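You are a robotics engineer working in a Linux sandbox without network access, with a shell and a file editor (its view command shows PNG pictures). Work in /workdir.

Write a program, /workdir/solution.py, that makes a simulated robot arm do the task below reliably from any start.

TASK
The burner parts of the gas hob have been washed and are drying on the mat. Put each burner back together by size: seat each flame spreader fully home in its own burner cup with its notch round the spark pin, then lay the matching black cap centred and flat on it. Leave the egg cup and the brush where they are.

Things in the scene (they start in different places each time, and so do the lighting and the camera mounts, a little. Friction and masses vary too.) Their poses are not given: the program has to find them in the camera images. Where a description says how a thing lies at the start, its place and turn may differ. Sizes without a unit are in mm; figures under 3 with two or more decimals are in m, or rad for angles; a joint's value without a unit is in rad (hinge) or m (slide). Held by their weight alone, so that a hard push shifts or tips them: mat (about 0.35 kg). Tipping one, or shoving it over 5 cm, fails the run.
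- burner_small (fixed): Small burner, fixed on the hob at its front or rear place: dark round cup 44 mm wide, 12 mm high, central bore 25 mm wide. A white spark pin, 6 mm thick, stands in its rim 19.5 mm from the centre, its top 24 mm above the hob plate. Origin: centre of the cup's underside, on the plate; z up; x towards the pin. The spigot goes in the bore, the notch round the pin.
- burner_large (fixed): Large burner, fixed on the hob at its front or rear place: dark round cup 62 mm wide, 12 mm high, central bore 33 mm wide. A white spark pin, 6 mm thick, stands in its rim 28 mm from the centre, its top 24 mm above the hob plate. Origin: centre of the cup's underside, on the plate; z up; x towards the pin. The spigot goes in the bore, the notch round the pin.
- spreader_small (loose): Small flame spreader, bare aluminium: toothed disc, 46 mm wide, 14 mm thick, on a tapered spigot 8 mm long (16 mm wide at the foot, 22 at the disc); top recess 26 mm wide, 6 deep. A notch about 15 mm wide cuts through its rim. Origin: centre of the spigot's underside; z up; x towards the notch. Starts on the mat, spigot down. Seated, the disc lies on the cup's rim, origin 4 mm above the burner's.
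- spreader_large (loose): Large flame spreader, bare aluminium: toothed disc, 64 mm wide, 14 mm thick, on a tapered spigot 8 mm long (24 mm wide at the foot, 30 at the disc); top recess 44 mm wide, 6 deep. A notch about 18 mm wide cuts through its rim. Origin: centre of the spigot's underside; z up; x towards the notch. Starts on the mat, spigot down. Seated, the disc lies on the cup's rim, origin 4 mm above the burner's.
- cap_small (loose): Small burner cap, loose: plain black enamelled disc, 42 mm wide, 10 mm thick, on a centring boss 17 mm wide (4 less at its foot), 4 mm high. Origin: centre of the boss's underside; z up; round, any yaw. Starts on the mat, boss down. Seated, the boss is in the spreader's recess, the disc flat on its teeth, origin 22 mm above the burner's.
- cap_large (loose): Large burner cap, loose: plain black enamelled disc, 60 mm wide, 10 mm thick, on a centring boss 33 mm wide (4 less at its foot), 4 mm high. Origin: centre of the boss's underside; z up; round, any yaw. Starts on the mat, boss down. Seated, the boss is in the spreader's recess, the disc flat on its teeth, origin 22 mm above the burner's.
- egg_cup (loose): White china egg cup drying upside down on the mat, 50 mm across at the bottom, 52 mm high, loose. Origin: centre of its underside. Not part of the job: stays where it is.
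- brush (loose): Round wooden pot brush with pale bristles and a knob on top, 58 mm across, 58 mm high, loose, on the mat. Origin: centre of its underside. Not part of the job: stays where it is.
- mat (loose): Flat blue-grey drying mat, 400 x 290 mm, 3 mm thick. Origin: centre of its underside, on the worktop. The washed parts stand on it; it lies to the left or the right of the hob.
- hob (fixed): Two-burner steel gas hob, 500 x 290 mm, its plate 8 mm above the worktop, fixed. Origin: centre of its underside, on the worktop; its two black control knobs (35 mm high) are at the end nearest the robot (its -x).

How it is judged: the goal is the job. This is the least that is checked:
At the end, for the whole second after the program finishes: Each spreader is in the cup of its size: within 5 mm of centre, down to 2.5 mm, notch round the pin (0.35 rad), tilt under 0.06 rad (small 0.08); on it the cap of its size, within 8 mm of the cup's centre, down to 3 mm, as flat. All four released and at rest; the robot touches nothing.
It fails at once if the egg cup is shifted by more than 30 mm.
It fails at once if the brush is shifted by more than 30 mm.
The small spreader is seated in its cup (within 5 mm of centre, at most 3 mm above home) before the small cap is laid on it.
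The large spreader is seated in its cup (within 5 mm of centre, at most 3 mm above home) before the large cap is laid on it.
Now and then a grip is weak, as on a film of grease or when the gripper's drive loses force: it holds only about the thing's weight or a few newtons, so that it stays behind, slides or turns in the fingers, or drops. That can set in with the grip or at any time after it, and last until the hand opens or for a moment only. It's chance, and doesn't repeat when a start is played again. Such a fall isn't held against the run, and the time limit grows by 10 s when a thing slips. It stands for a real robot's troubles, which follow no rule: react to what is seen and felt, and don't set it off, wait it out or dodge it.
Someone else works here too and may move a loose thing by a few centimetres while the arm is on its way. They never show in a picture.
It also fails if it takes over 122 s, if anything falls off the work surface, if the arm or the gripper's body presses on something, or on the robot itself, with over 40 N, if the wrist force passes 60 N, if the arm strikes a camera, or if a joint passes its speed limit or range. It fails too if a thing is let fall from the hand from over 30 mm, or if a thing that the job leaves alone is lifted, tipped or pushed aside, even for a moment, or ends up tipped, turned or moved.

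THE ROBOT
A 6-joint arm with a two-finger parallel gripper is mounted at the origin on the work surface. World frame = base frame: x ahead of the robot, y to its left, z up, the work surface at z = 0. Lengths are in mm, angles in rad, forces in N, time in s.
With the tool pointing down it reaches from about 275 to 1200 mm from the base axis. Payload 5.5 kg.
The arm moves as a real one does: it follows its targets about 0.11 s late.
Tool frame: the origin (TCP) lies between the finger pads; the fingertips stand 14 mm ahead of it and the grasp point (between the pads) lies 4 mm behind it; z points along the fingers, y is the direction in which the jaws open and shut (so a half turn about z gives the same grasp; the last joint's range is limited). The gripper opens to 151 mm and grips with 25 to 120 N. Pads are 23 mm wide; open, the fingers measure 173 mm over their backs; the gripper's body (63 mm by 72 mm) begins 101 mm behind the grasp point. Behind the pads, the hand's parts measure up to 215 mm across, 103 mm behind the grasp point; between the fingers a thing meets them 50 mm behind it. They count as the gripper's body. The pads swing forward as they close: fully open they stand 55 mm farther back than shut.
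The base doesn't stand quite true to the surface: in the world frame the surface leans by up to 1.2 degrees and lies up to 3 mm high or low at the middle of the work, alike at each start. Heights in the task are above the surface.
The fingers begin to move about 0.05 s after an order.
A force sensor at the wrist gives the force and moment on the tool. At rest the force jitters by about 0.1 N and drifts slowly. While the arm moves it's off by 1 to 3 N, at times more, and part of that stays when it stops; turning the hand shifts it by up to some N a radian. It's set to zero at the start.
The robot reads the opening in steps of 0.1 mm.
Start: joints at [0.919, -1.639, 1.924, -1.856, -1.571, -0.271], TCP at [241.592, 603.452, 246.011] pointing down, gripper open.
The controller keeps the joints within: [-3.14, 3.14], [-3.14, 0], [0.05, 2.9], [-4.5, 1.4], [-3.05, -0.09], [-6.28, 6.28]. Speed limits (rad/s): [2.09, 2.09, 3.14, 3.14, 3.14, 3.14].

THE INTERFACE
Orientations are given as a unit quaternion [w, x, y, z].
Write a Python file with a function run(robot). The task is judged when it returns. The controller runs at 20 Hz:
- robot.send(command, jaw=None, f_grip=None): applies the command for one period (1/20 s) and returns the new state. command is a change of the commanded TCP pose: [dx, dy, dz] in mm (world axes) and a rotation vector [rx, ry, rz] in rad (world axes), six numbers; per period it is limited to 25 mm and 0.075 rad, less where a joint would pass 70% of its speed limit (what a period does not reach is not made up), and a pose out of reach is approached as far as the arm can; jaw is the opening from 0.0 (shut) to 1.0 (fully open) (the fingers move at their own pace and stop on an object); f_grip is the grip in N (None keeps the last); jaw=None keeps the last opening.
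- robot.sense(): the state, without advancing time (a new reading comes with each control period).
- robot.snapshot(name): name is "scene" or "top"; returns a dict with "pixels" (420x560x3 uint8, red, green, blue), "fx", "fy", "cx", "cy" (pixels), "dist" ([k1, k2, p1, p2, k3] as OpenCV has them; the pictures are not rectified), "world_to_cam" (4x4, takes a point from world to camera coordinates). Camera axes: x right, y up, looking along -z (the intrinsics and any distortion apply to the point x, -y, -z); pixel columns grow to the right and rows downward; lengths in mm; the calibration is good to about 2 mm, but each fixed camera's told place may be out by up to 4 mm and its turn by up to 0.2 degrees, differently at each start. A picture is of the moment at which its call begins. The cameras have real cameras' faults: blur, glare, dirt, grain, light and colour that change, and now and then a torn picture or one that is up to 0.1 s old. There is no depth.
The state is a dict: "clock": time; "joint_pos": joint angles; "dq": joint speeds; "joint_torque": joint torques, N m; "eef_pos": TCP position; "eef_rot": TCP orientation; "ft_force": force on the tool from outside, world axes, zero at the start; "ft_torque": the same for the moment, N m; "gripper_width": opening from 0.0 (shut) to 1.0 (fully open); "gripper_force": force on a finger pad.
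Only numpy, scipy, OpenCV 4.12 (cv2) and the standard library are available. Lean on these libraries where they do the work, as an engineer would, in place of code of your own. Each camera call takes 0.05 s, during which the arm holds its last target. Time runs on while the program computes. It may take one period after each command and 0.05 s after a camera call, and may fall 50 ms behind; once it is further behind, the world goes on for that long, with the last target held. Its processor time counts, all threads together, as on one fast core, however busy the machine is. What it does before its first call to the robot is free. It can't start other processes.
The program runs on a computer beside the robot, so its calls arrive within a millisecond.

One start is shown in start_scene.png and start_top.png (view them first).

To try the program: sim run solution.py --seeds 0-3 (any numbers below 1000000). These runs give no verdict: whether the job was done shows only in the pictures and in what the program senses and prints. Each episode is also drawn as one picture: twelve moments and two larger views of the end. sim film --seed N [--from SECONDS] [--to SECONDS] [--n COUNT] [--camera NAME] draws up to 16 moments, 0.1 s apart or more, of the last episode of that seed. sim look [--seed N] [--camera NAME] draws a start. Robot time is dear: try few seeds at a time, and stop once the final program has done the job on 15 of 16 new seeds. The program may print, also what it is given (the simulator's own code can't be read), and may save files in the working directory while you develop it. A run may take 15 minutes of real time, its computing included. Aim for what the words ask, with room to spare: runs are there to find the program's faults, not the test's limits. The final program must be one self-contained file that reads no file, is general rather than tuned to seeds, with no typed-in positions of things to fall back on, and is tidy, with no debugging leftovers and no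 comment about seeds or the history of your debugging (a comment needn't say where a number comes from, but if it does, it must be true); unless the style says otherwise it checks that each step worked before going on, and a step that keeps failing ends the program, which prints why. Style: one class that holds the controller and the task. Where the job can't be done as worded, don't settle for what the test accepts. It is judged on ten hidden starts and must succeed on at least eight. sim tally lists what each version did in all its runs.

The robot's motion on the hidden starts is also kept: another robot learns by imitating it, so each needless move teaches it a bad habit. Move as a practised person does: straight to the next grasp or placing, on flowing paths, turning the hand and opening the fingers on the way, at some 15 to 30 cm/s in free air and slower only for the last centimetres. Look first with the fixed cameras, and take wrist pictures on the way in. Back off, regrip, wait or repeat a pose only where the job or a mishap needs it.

View /workdir/start_scene.png

View /workdir/start_top.png

```bash
cd /workdir; ls -la; sim --help; sim run --help; sim look --help; sim film --help; nproc; python3 -c "import cv2,scipy,numpy;print(cv2.__version__,scipy.__version__,numpy.__version__)"
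```

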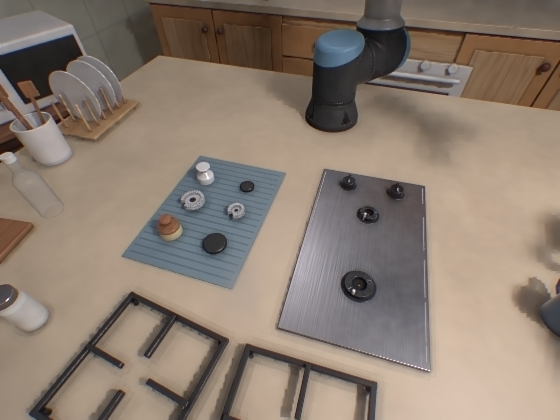

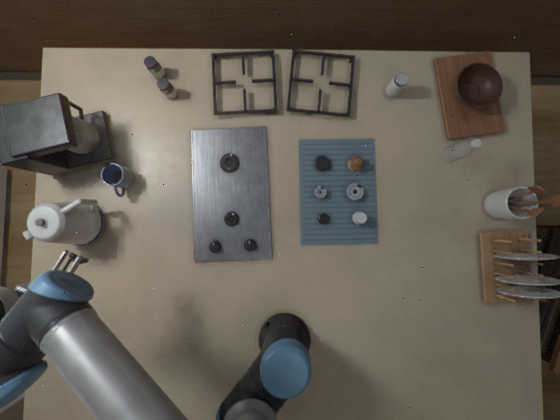

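```text
total 592
drwxr-xr-x  3 agent agent   4096 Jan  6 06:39 .
drwxr-xr-x 23 root  root    4096 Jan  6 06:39 ..
drwxr-xr-x  2 agent agent   4096 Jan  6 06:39 pics
-rw-r--r--  1 agent agent 249943 Jan  1  1970 start_scene.png
-rw-r--r--  1 agent agent 337106 Jan  1  1970 start_top.png
usage: sim [-h] {run,look,film,tally} ...

positional arguments:
  {run,look,film,tally}

options:
  -h, --help            show this help message and exit
usage: sim run [-h] [--seeds SEEDS] [--film] program

positional arguments:
  program

options:
  -h, --help     show this help message and exit
  --seeds SEEDS
  --film
usage: sim look [-h] [--seed SEED] [--camera CAMERA]

options:
  -h, --help       show this help message and exit
  --seed SEED
  --camera CAMERA
usage: sim film [-h] [--seed SEED] [--from START] [--to STOP] [--n N]
                [--camera CAMERA]

options:
  -h, --help       show this help message and exit
  --seed SEED
  --from START
  --to STOP
  --n N
  --camera CAMERA
4
4.12.0 1.16.1 2.3.5
```

```bash
cd /workdir; mkdir -p data dev; cat > dev/grab.py <<'E'
import pickle, time, numpy as np, os
def run(robot):
    out={'state':robot.sense(),'scene':[],'top':[]}
    for i in range(6):
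        for n in ('scene','top'):
            out[n].append(robot.snapshot(n))
    k=len([f for f in os.listdir('/workdir/data') if f.startswith('g')])
    pickle.dump(out,open('/workdir/data/g%d.pkl'%k,'wb'))
    np.set_printoptions(precision=4,suppress=True)
    print(k,robot.sense())
    for n in ('scene','top'):
        print({a:b for a,b in out[n][0].items() if a!='pixels'})
E
time sim run dev/grab.py --seeds 0-1; ls pics data; sim tally
```

```text
seed 0: ran (1.9 s)
  peaks (forces smoothed over 0.04 s; joint_speed as a share of its limit): {'wrist_N': 0.03, 'joint_speed': 0.0}
  printed:
    1 {'clock': 0.6, 'joint_pos': array([ 0.919 , -1.6387,  1.9242, -1.8563, -1.5708, -0.271 ]), 'dq': array([0.0004, 0.0016, 0.0021, 0.0012, 0.0016, 0.0022]), 'joint_torque': array([  0.2924, -41.6401, -46.9565,  -4.4852,  -0.0097,  -0.0015]), 'eef_pos': array([241.5931, 603.4504, 246.0115]), 'eef_rot': array([-0.    ,  0.8282,  0.5605,  0.    ]), 'ft_force': array([-0.0122, -0.131 ,  0.0903]), 'ft_torque': array([-0.0014,  0.0063, -0.0044]), 'gripper_force': 0.0, 'gripper_width': 0.999529177718833}
    {'fx': 305.08333333333337, 'fy': 305.08333333333337, 'cx': 279.7916666666667, 'cy': 209.79166666666666, 'dist': array([0., 0., 0., 0., 0.]), 'world_to_cam': array([[   -0.272 ,     0.9621,     0.0192,   145.6228],
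           [   -0.7277,    -0.2187,     0.65  ,   338.9028],
           [    0.6296,     0.1629,     0.7597, -1128.4711],
           [    0.    ,     0.    ,     0.    ,     1.    ]])}
    {'fx': 320.4075, 'fy': 320.45125, 'cx': 281.24125000000004, 'cy': 205.66750000000002, 'dist': array([-0.033 ,  0.0374,  0.0003, -0.0001, -0.013 ]), 'world_to_cam': array([[    0.0126,    -0.9998,    -0.016 ,   -12.4513],
           [    0.9962,     0.0111,     0.0867,  -505.6798],
           [   -0.0865,    -0.0171,     0.9961, -1151.0782],
           [    0.    ,     0.    ,     0.    ,     1.    ]])}
seed 1: ran (1.9 s)
  peaks (forces smoothed over 0.04 s; joint_speed as a share of its limit): {'wrist_N': 0.03, 'joint_speed': 0.0}
  printed:
    0 {'clock': 0.6, 'joint_pos': array([ 0.919 , -1.6387,  1.9242, -1.8563, -1.5708, -0.271 ]), 'dq': array([-0.0005, -0.0001,  0.    , -0.0013,  0.004 , -0.0003]), 'joint_torque': array([  0.3145, -41.6471, -46.9531,  -4.474 ,  -0.0191,   0.0045]), 'eef_pos': array([241.5885, 603.452 , 246.0109]), 'eef_rot': array([-0.    ,  0.8281,  0.5605,  0.    ]), 'ft_force': array([-0.0082, -0.0969,  0.1216]), 'ft_torque': array([ 0.0053, -0.0018, -0.0071]), 'gripper_force': 0.0, 'gripper_width': 0.999529177718833}
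    {'fx': 305.08333333333337, 'fy': 305.08333333333337, 'cx': 279.7916666666667, 'cy': 209.79166666666666, 'dist': array([0., 0., 0., 0., 0.]), 'world_to_cam': array([[   -0.3108,     0.9505,    -0.0002,   173.5923],
           [   -0.7459,    -0.2437,     0.6199,   369.8431],
           [    0.5892,     0.1928,     0.7847, -1103.6093],
           [    0.    ,     0.    ,     0.    ,     1.    ]])}
    {'fx': 320.4075, 'fy': 320.45125, 'cx': 281.24125000000004, 'cy': 205.66750000000002, 'dist': array([-0.033 ,  0.0374,  0.0003, -0.0001, -0.013 ]), 'world_to_cam': array([[    0.0141,    -0.9998,     0.0111,   -25.0546],
           [    0.9959,     0.0151,     0.0891,  -509.1856],
           [   -0.0893,     0.0098,     0.996 , -1132.9301],
           [    0.    ,     0.    ,     0.    ,     1.    ]])}
2 run
data:
g0.pkl
g1.pkl

pics:
version 1, dev/grab.py: 2 runs, on seeds 0-1; peak wrist force 0 N, highest fall 0 mm, largest shift of a thing to be left alone 0 mm
The program as it stands hasn't run.

real	0m6.413s
user	0m0.018s
sys	0m0.011s
```

```bash
cd /workdir; cat > dev/grab.py <<'E'
import pickle, time, numpy as np, os
def run(robot):
    out={'state':robot.sense(),'scene':[],'top':[]}
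    for i in range(6):
        for n in ('scene','top'):
            out[n].append(robot.snapshot(n))
    k='%d'%abs(out['scene'][0]['world_to_cam'][0,3]*1000)
    pickle.dump(out,open('/workdir/data/g_%s.pkl'%k,'wb'))
    print(k)
E
mv data/g1.pkl data/s0.pkl; mv data/g0.pkl data/s1.pkl
sim run dev/grab.py --seeds 2-11 | tee /tmp/o.txt | grep -v peaks
python3 - <<'E'
import re,os
t=open('/tmp/o.txt').read()
for s,k in re.findall(r'seed (\d+):.*?printed:\s+(\d+)',t,re.S): os.rename(f'data/g_{k}.pkl',f'data/s{s}.pkl')
import pickle,cv2,numpy as np
for n in ('scene','top'):
    ims=[pickle.load(open(f'data/s{s}.pkl','rb'))[n][0]['pixels'][...,::-1] for s in range(12)]
    cv2.imwrite(f'pics/all_{n}.png',np.vstack([np.hstack(ims[i*3:i*3+3]) for i in range(4)]))
E
```

View /workdir/pics/all_scene.png

View /workdir/pics/all_top.png

```text
seed 2: ran (1.9 s)
  printed:
    153018
seed 3: ran (1.9 s)
  printed:
    184577
seed 4: ran (1.9 s)
  printed:
    153458
seed 5: ran (1.9 s)
  printed:
    176848
seed 6: ran (1.9 s)
  printed:
    156166
seed 7: ran (1.9 s)
  printed:
    155507
seed 8: ran (1.9 s)
  printed:
    179965
seed 9: ran (1.9 s)
  printed:
    119476
seed 10: ran (1.9 s)
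  printed:
    189015
seed 11: ran (1.9 s)
  printed:
    133463
10 run
```

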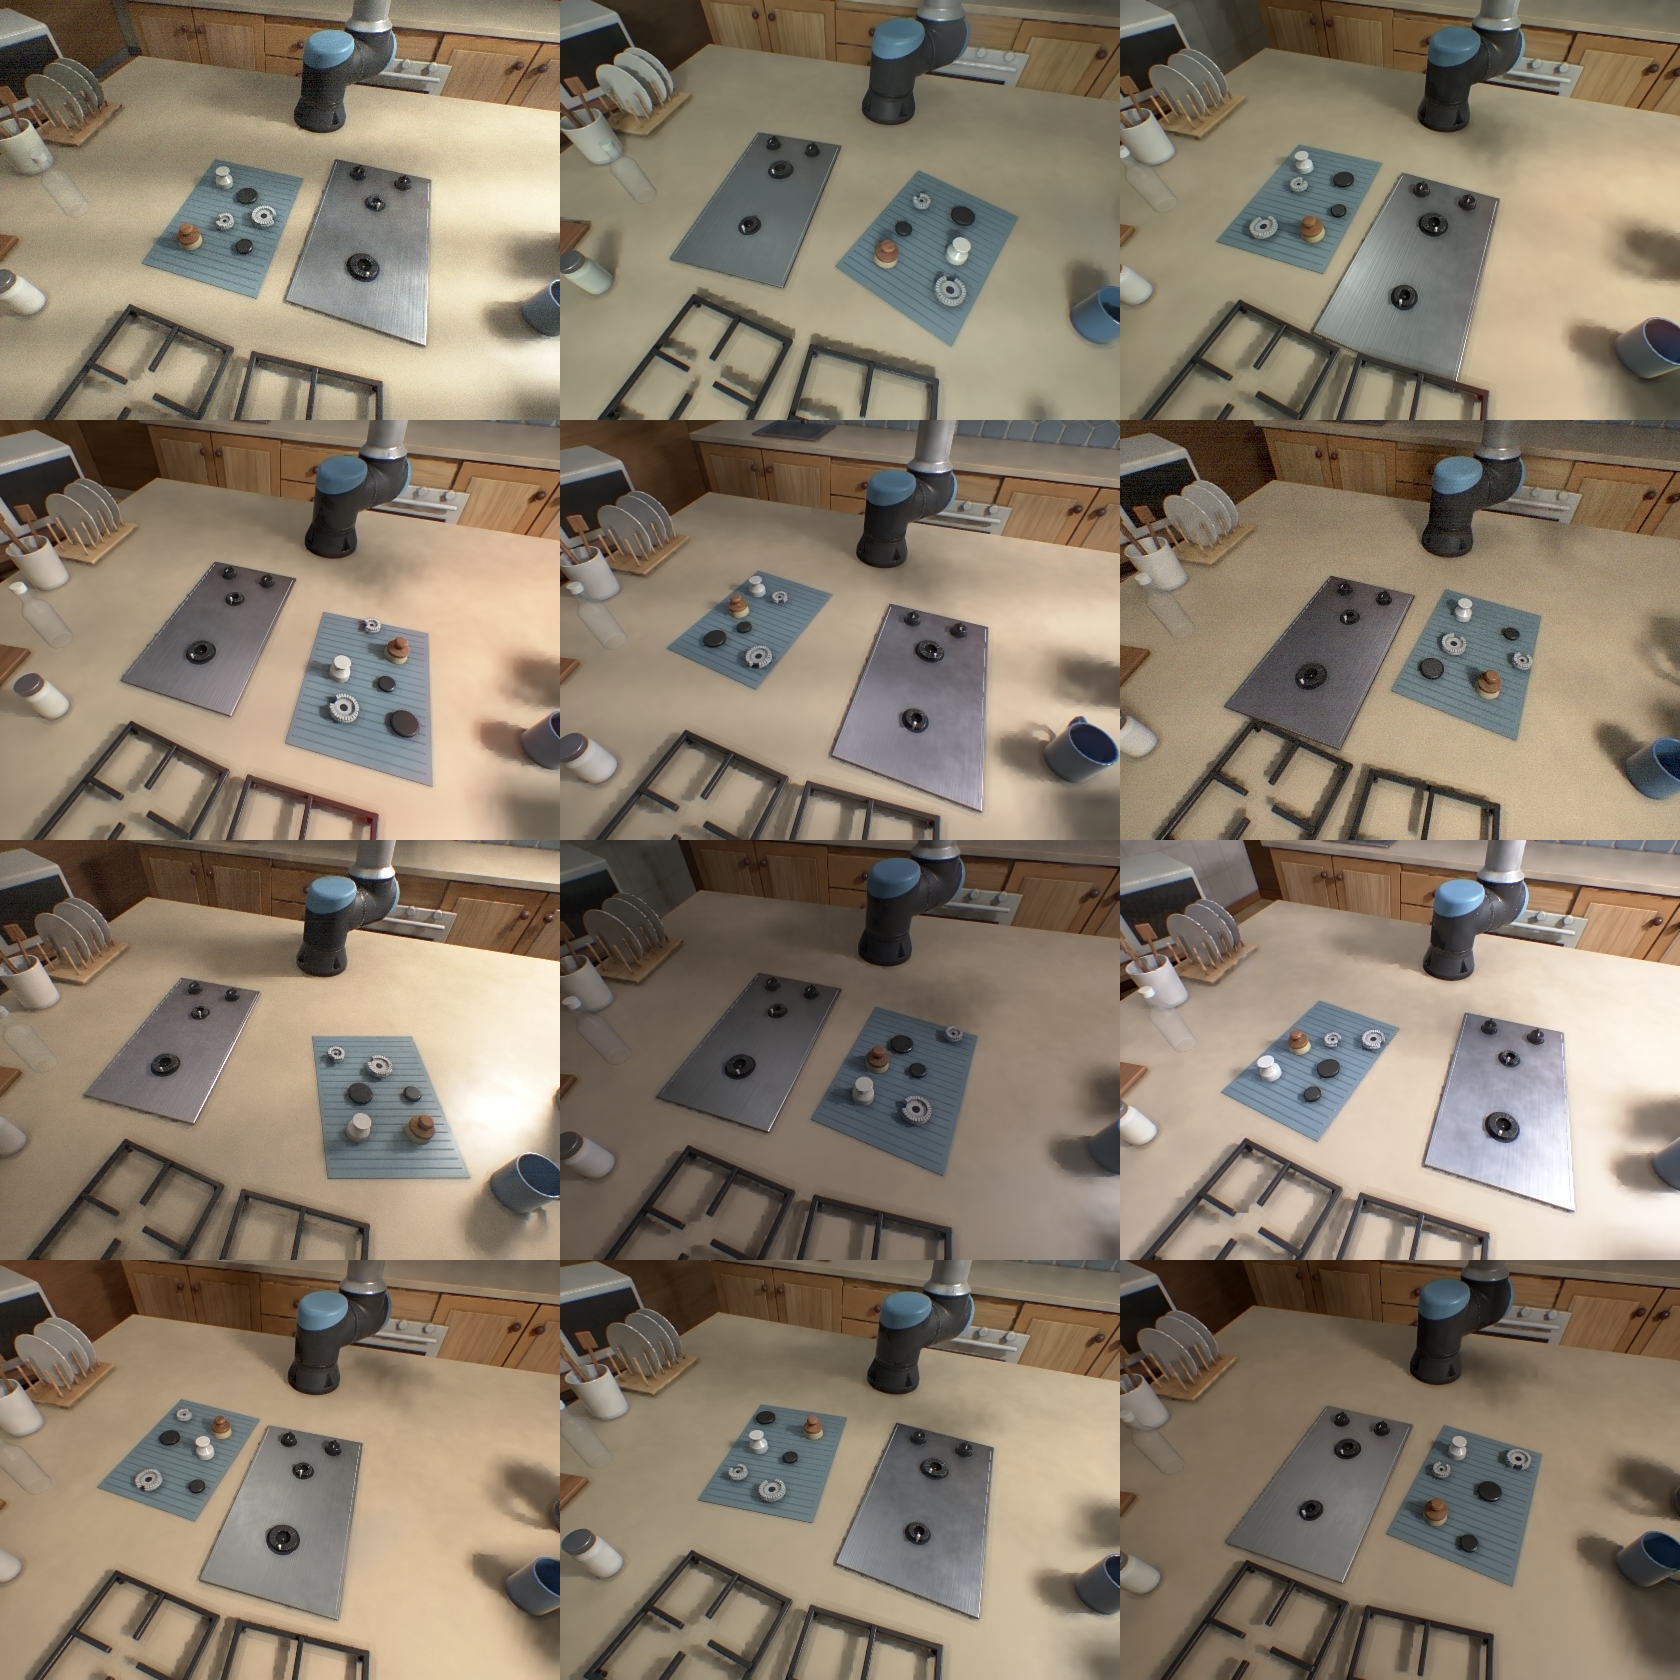

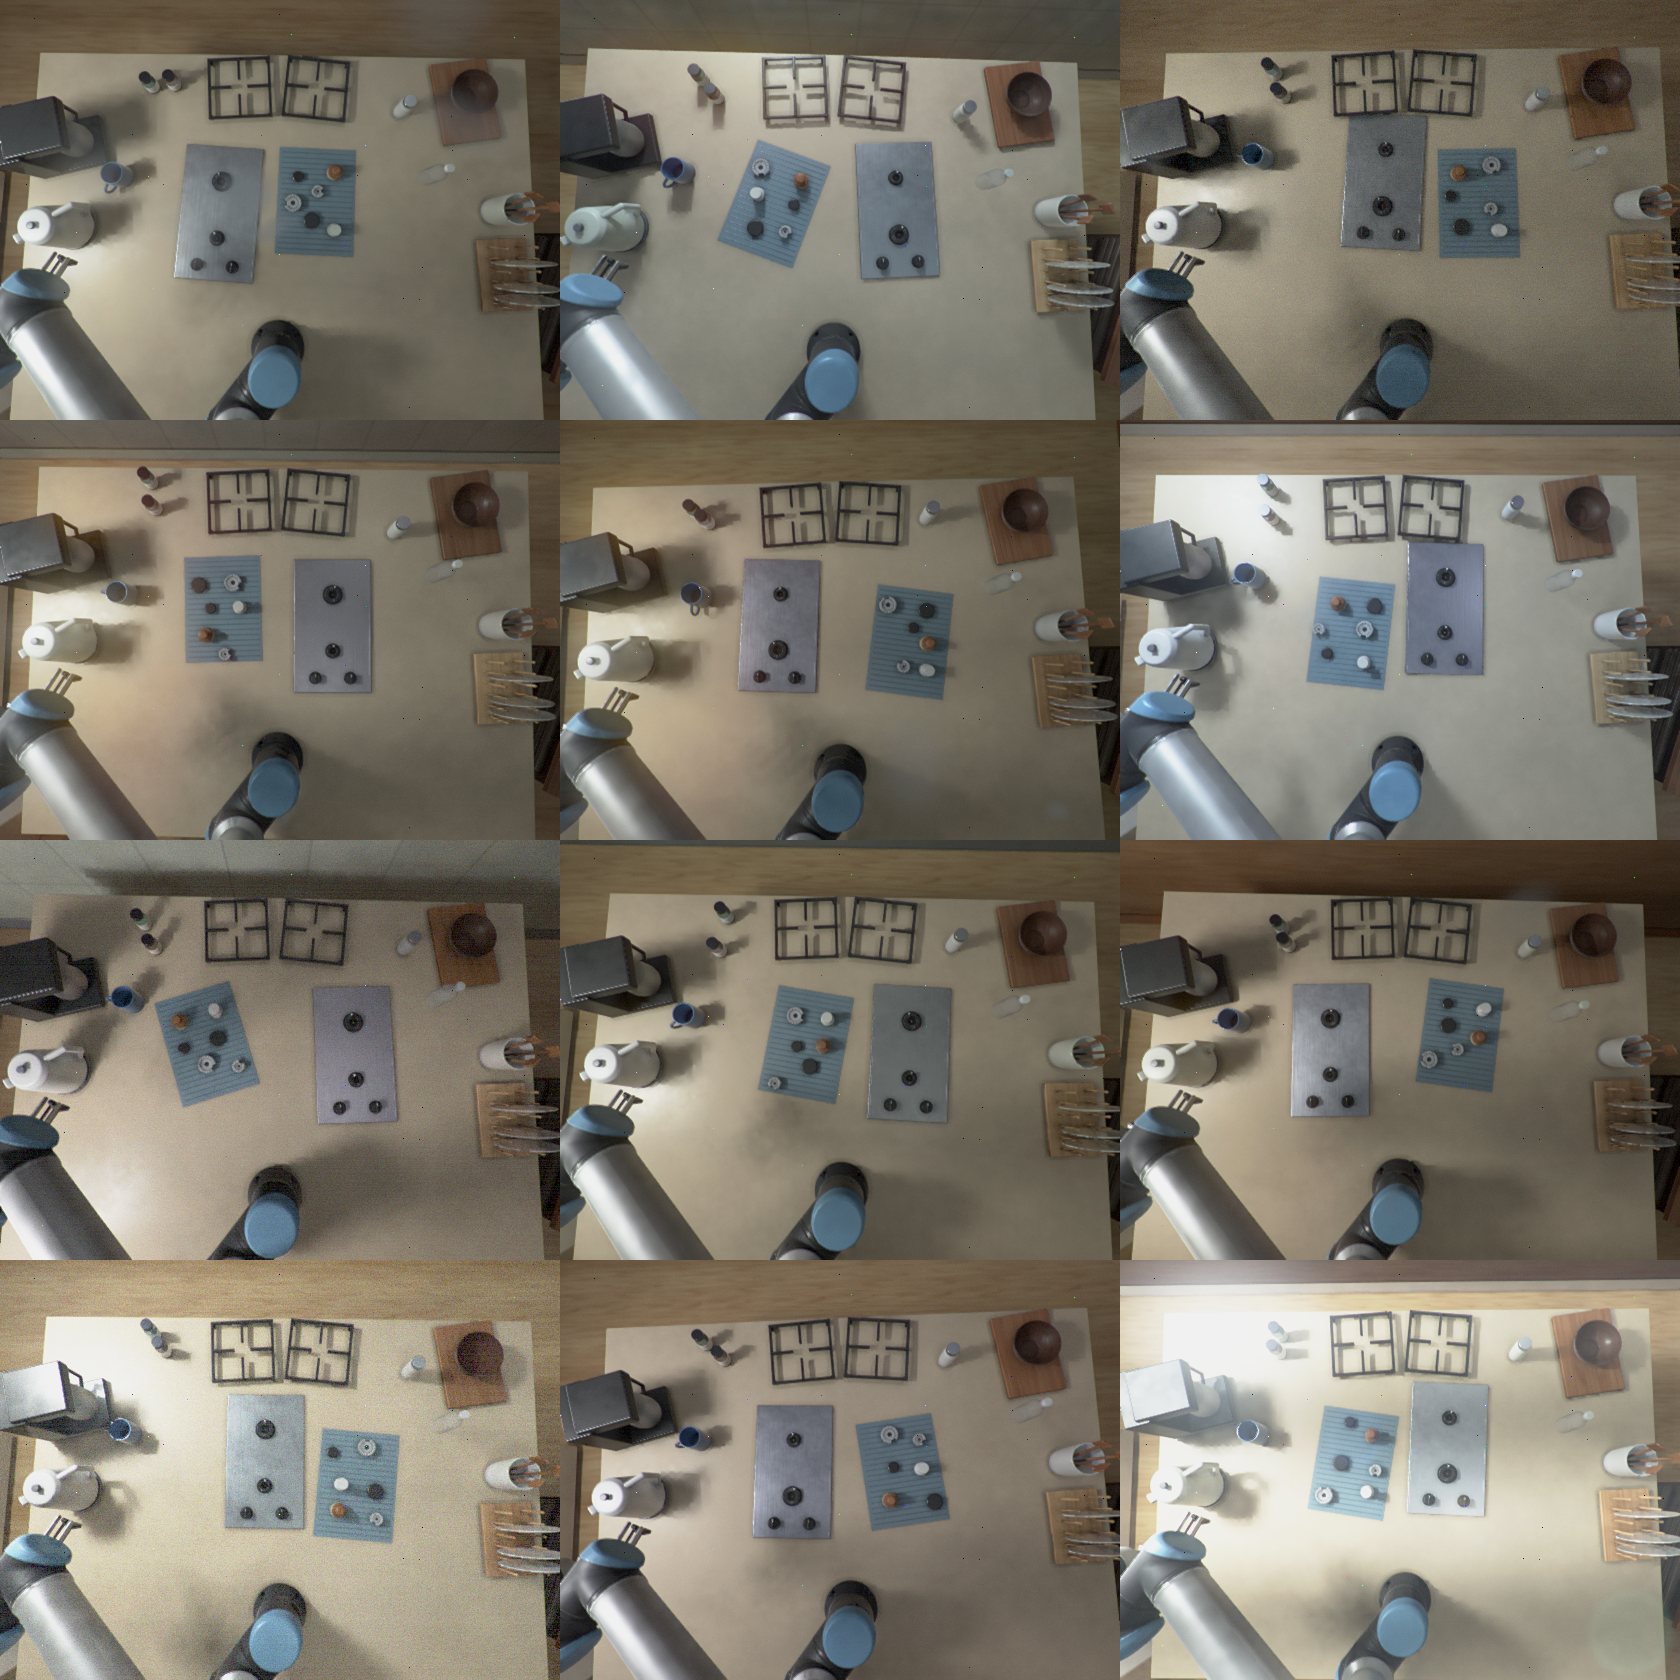

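```bash
cd /workdir; cat > dev/common.py <<'E'
import pickle,cv2,numpy as np
def load(s): return pickle.load(open(f'/workdir/data/s{s}.pkl','rb'))
def proj(c,P):
    P=np.asarray(P,float); T=c['world_to_cam']; q=P@T[:3,:3].T+T[:3,3]
    x=q[...,0]/-q[...,2]; y=q[...,1]/q[...,2]
    k1,k2,p1,p2,k3=c['dist']; r=x*x+y*y; f=1+r*(k1+r*(k2+r*k3))
    return np.stack([c['fx']*(x*f+2*p1*x*y+p2*(r+2*x*x))+c['cx'],c['fy']*(y*f+p1*(r+2*y*y)+2*p2*x*y)+c['cy']],-1)
def ortho(c,im,x0,x1,y0,y1,z,res):
    X,Y=np.meshgrid(np.arange(x1,x0,-res),np.arange(y1,y0,-res),indexing='ij')
    uv=proj(c,np.stack([X,Y,np.full_like(X,z,dtype=float)],-1)).astype(np.float32)
    return cv2.remap(im,uv[...,0],uv[...,1],cv2.INTER_CUBIC)
E
cat > dev/v1.py <<'E'
import sys; sys.path.insert(0,'dev')
from common import *
rows=[]
for s in (0,4,5):
    d=load(s); r=[]
    for n in ('scene','top'):
        im=np.mean([c['pixels'] for c in d[n]],0).astype(np.uint8)[...,::-1].copy()
        r.append(ortho(d[n][0],im,220,830,-480,480,15,1.0))
    rows.append(np.hstack(r))
cv2.imwrite('pics/a.png',np.vstack(rows))
for s in range(12):
    d=load(s)
    for n in ('scene','top'):
        T=d[n][0]['world_to_cam']; A=np.array([c['pixels'] for c in d[n]],float)
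        print(s,n,np.round(-T[:3,:3].T@T[:3,3],1),np.round(A.mean((1,2,3)),1),np.round(A[:,150:300,150:400].std(0).mean(),1),end=' | ')
    print()
E
python3 dev/v1.py
```

View /workdir/pics/a.png

```text
0 scene [996.7 117.8 634.1] [139.5 139.3 138.1 137.5 138.  139.4] 9.8 | 0 top [ 404.4  -26.4 1190.2] [103. 103. 103. 103. 103. 103.] 1.0 | 
1 scene [980.  137.9 636.7] [116.2 116.3 116.6 116.7 116.5 116.2] 2.4 | 1 top [ 406.3   -6.3 1174. ] [115.8 121.1 121.1 129.4 121.1 121.1] 4.5 | 
2 scene [969.9 142.5 630.9] [122.4 122.6 122.8 122.6 122.4 122.3] 1.9 | 2 top [ 402.4  -34.  1172.6] [98.4 98.4 99.  97.6 98.1 92.9] 4.8 | 
3 scene [986.3 141.8 631.5] [132.5 132.8 133.  132.9 132.6 132.5] 2.3 | 3 top [ 431.3  -38.1 1206. ] [105.3  98.7 103.8 101.5 104.  104. ] 2.9 | 
4 scene [1010.   133.2  624.1] [121.1 121.  120.4 119.9 120.2 120.9] 5.1 | 4 top [ 422.4  -35.5 1198.3] [ 97.9 100.5 101.2 104.5  99.   98.5] 4.9 | 
5 scene [1008.   137.8  631.9] [117.  116.8 116.8 116.7 116.7 116.9] 4.3 | 5 top [ 408.9  -27.1 1205.5] [131.9 130.2 133.6 130.2 135.4 130.2] 2.5 | 
6 scene [998.3 144.  639.8] [129.4 129.3 129.3 129.3 129.4 129.5] 2.1 | 6 top [ 401.8  -22.1 1170.8] [108.6 104.8 104.5 104.5  98.  105.9] 6.4 | 
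7 scene [972.6 123.  610.6] [87.4 87.3 87.3 87.3 87.4 87.4] 0.6 | 7 top [ 391.6  -26.1 1181.6] [103.1 103.  102.8 103.3 104.  103.4] 1.1 | 
8 scene [995.  155.7 630. ] [161. 161. 161. 161. 161. 161.] 0.1 | 8 top [ 405.1  -11.7 1206.6] [92.6 90.2 89.8 87.8 88.4 85.4] 6.1 | 
9 scene [969.2 136.7 638.5] [129.2 129.2 129.2 129.2 129.2 129.2] 0.8 | 9 top [ 418.6  -32.8 1189.6] [155.7 155.6 155.7 154.5 165.5 155.4] 7.2 | 
10 scene [1007.7  129.6  612.4] [119.3 119.3 119.3 119.3 119.3 119.3] 0.7 | 10 top [ 401.3  -32.4 1194. ] [110.2 110.2 110.2 115.3 116.2 110.2] 3.2 | 
11 scene [978.9 132.1 643.7] [96.1 96.1 96.1 96.1 96.1 96.1] 0.1 | 11 top [ 417.5  -25.5 1207.2] [173.  168.6 173.5 175.8 179.2 175. ] 17.8 |
```

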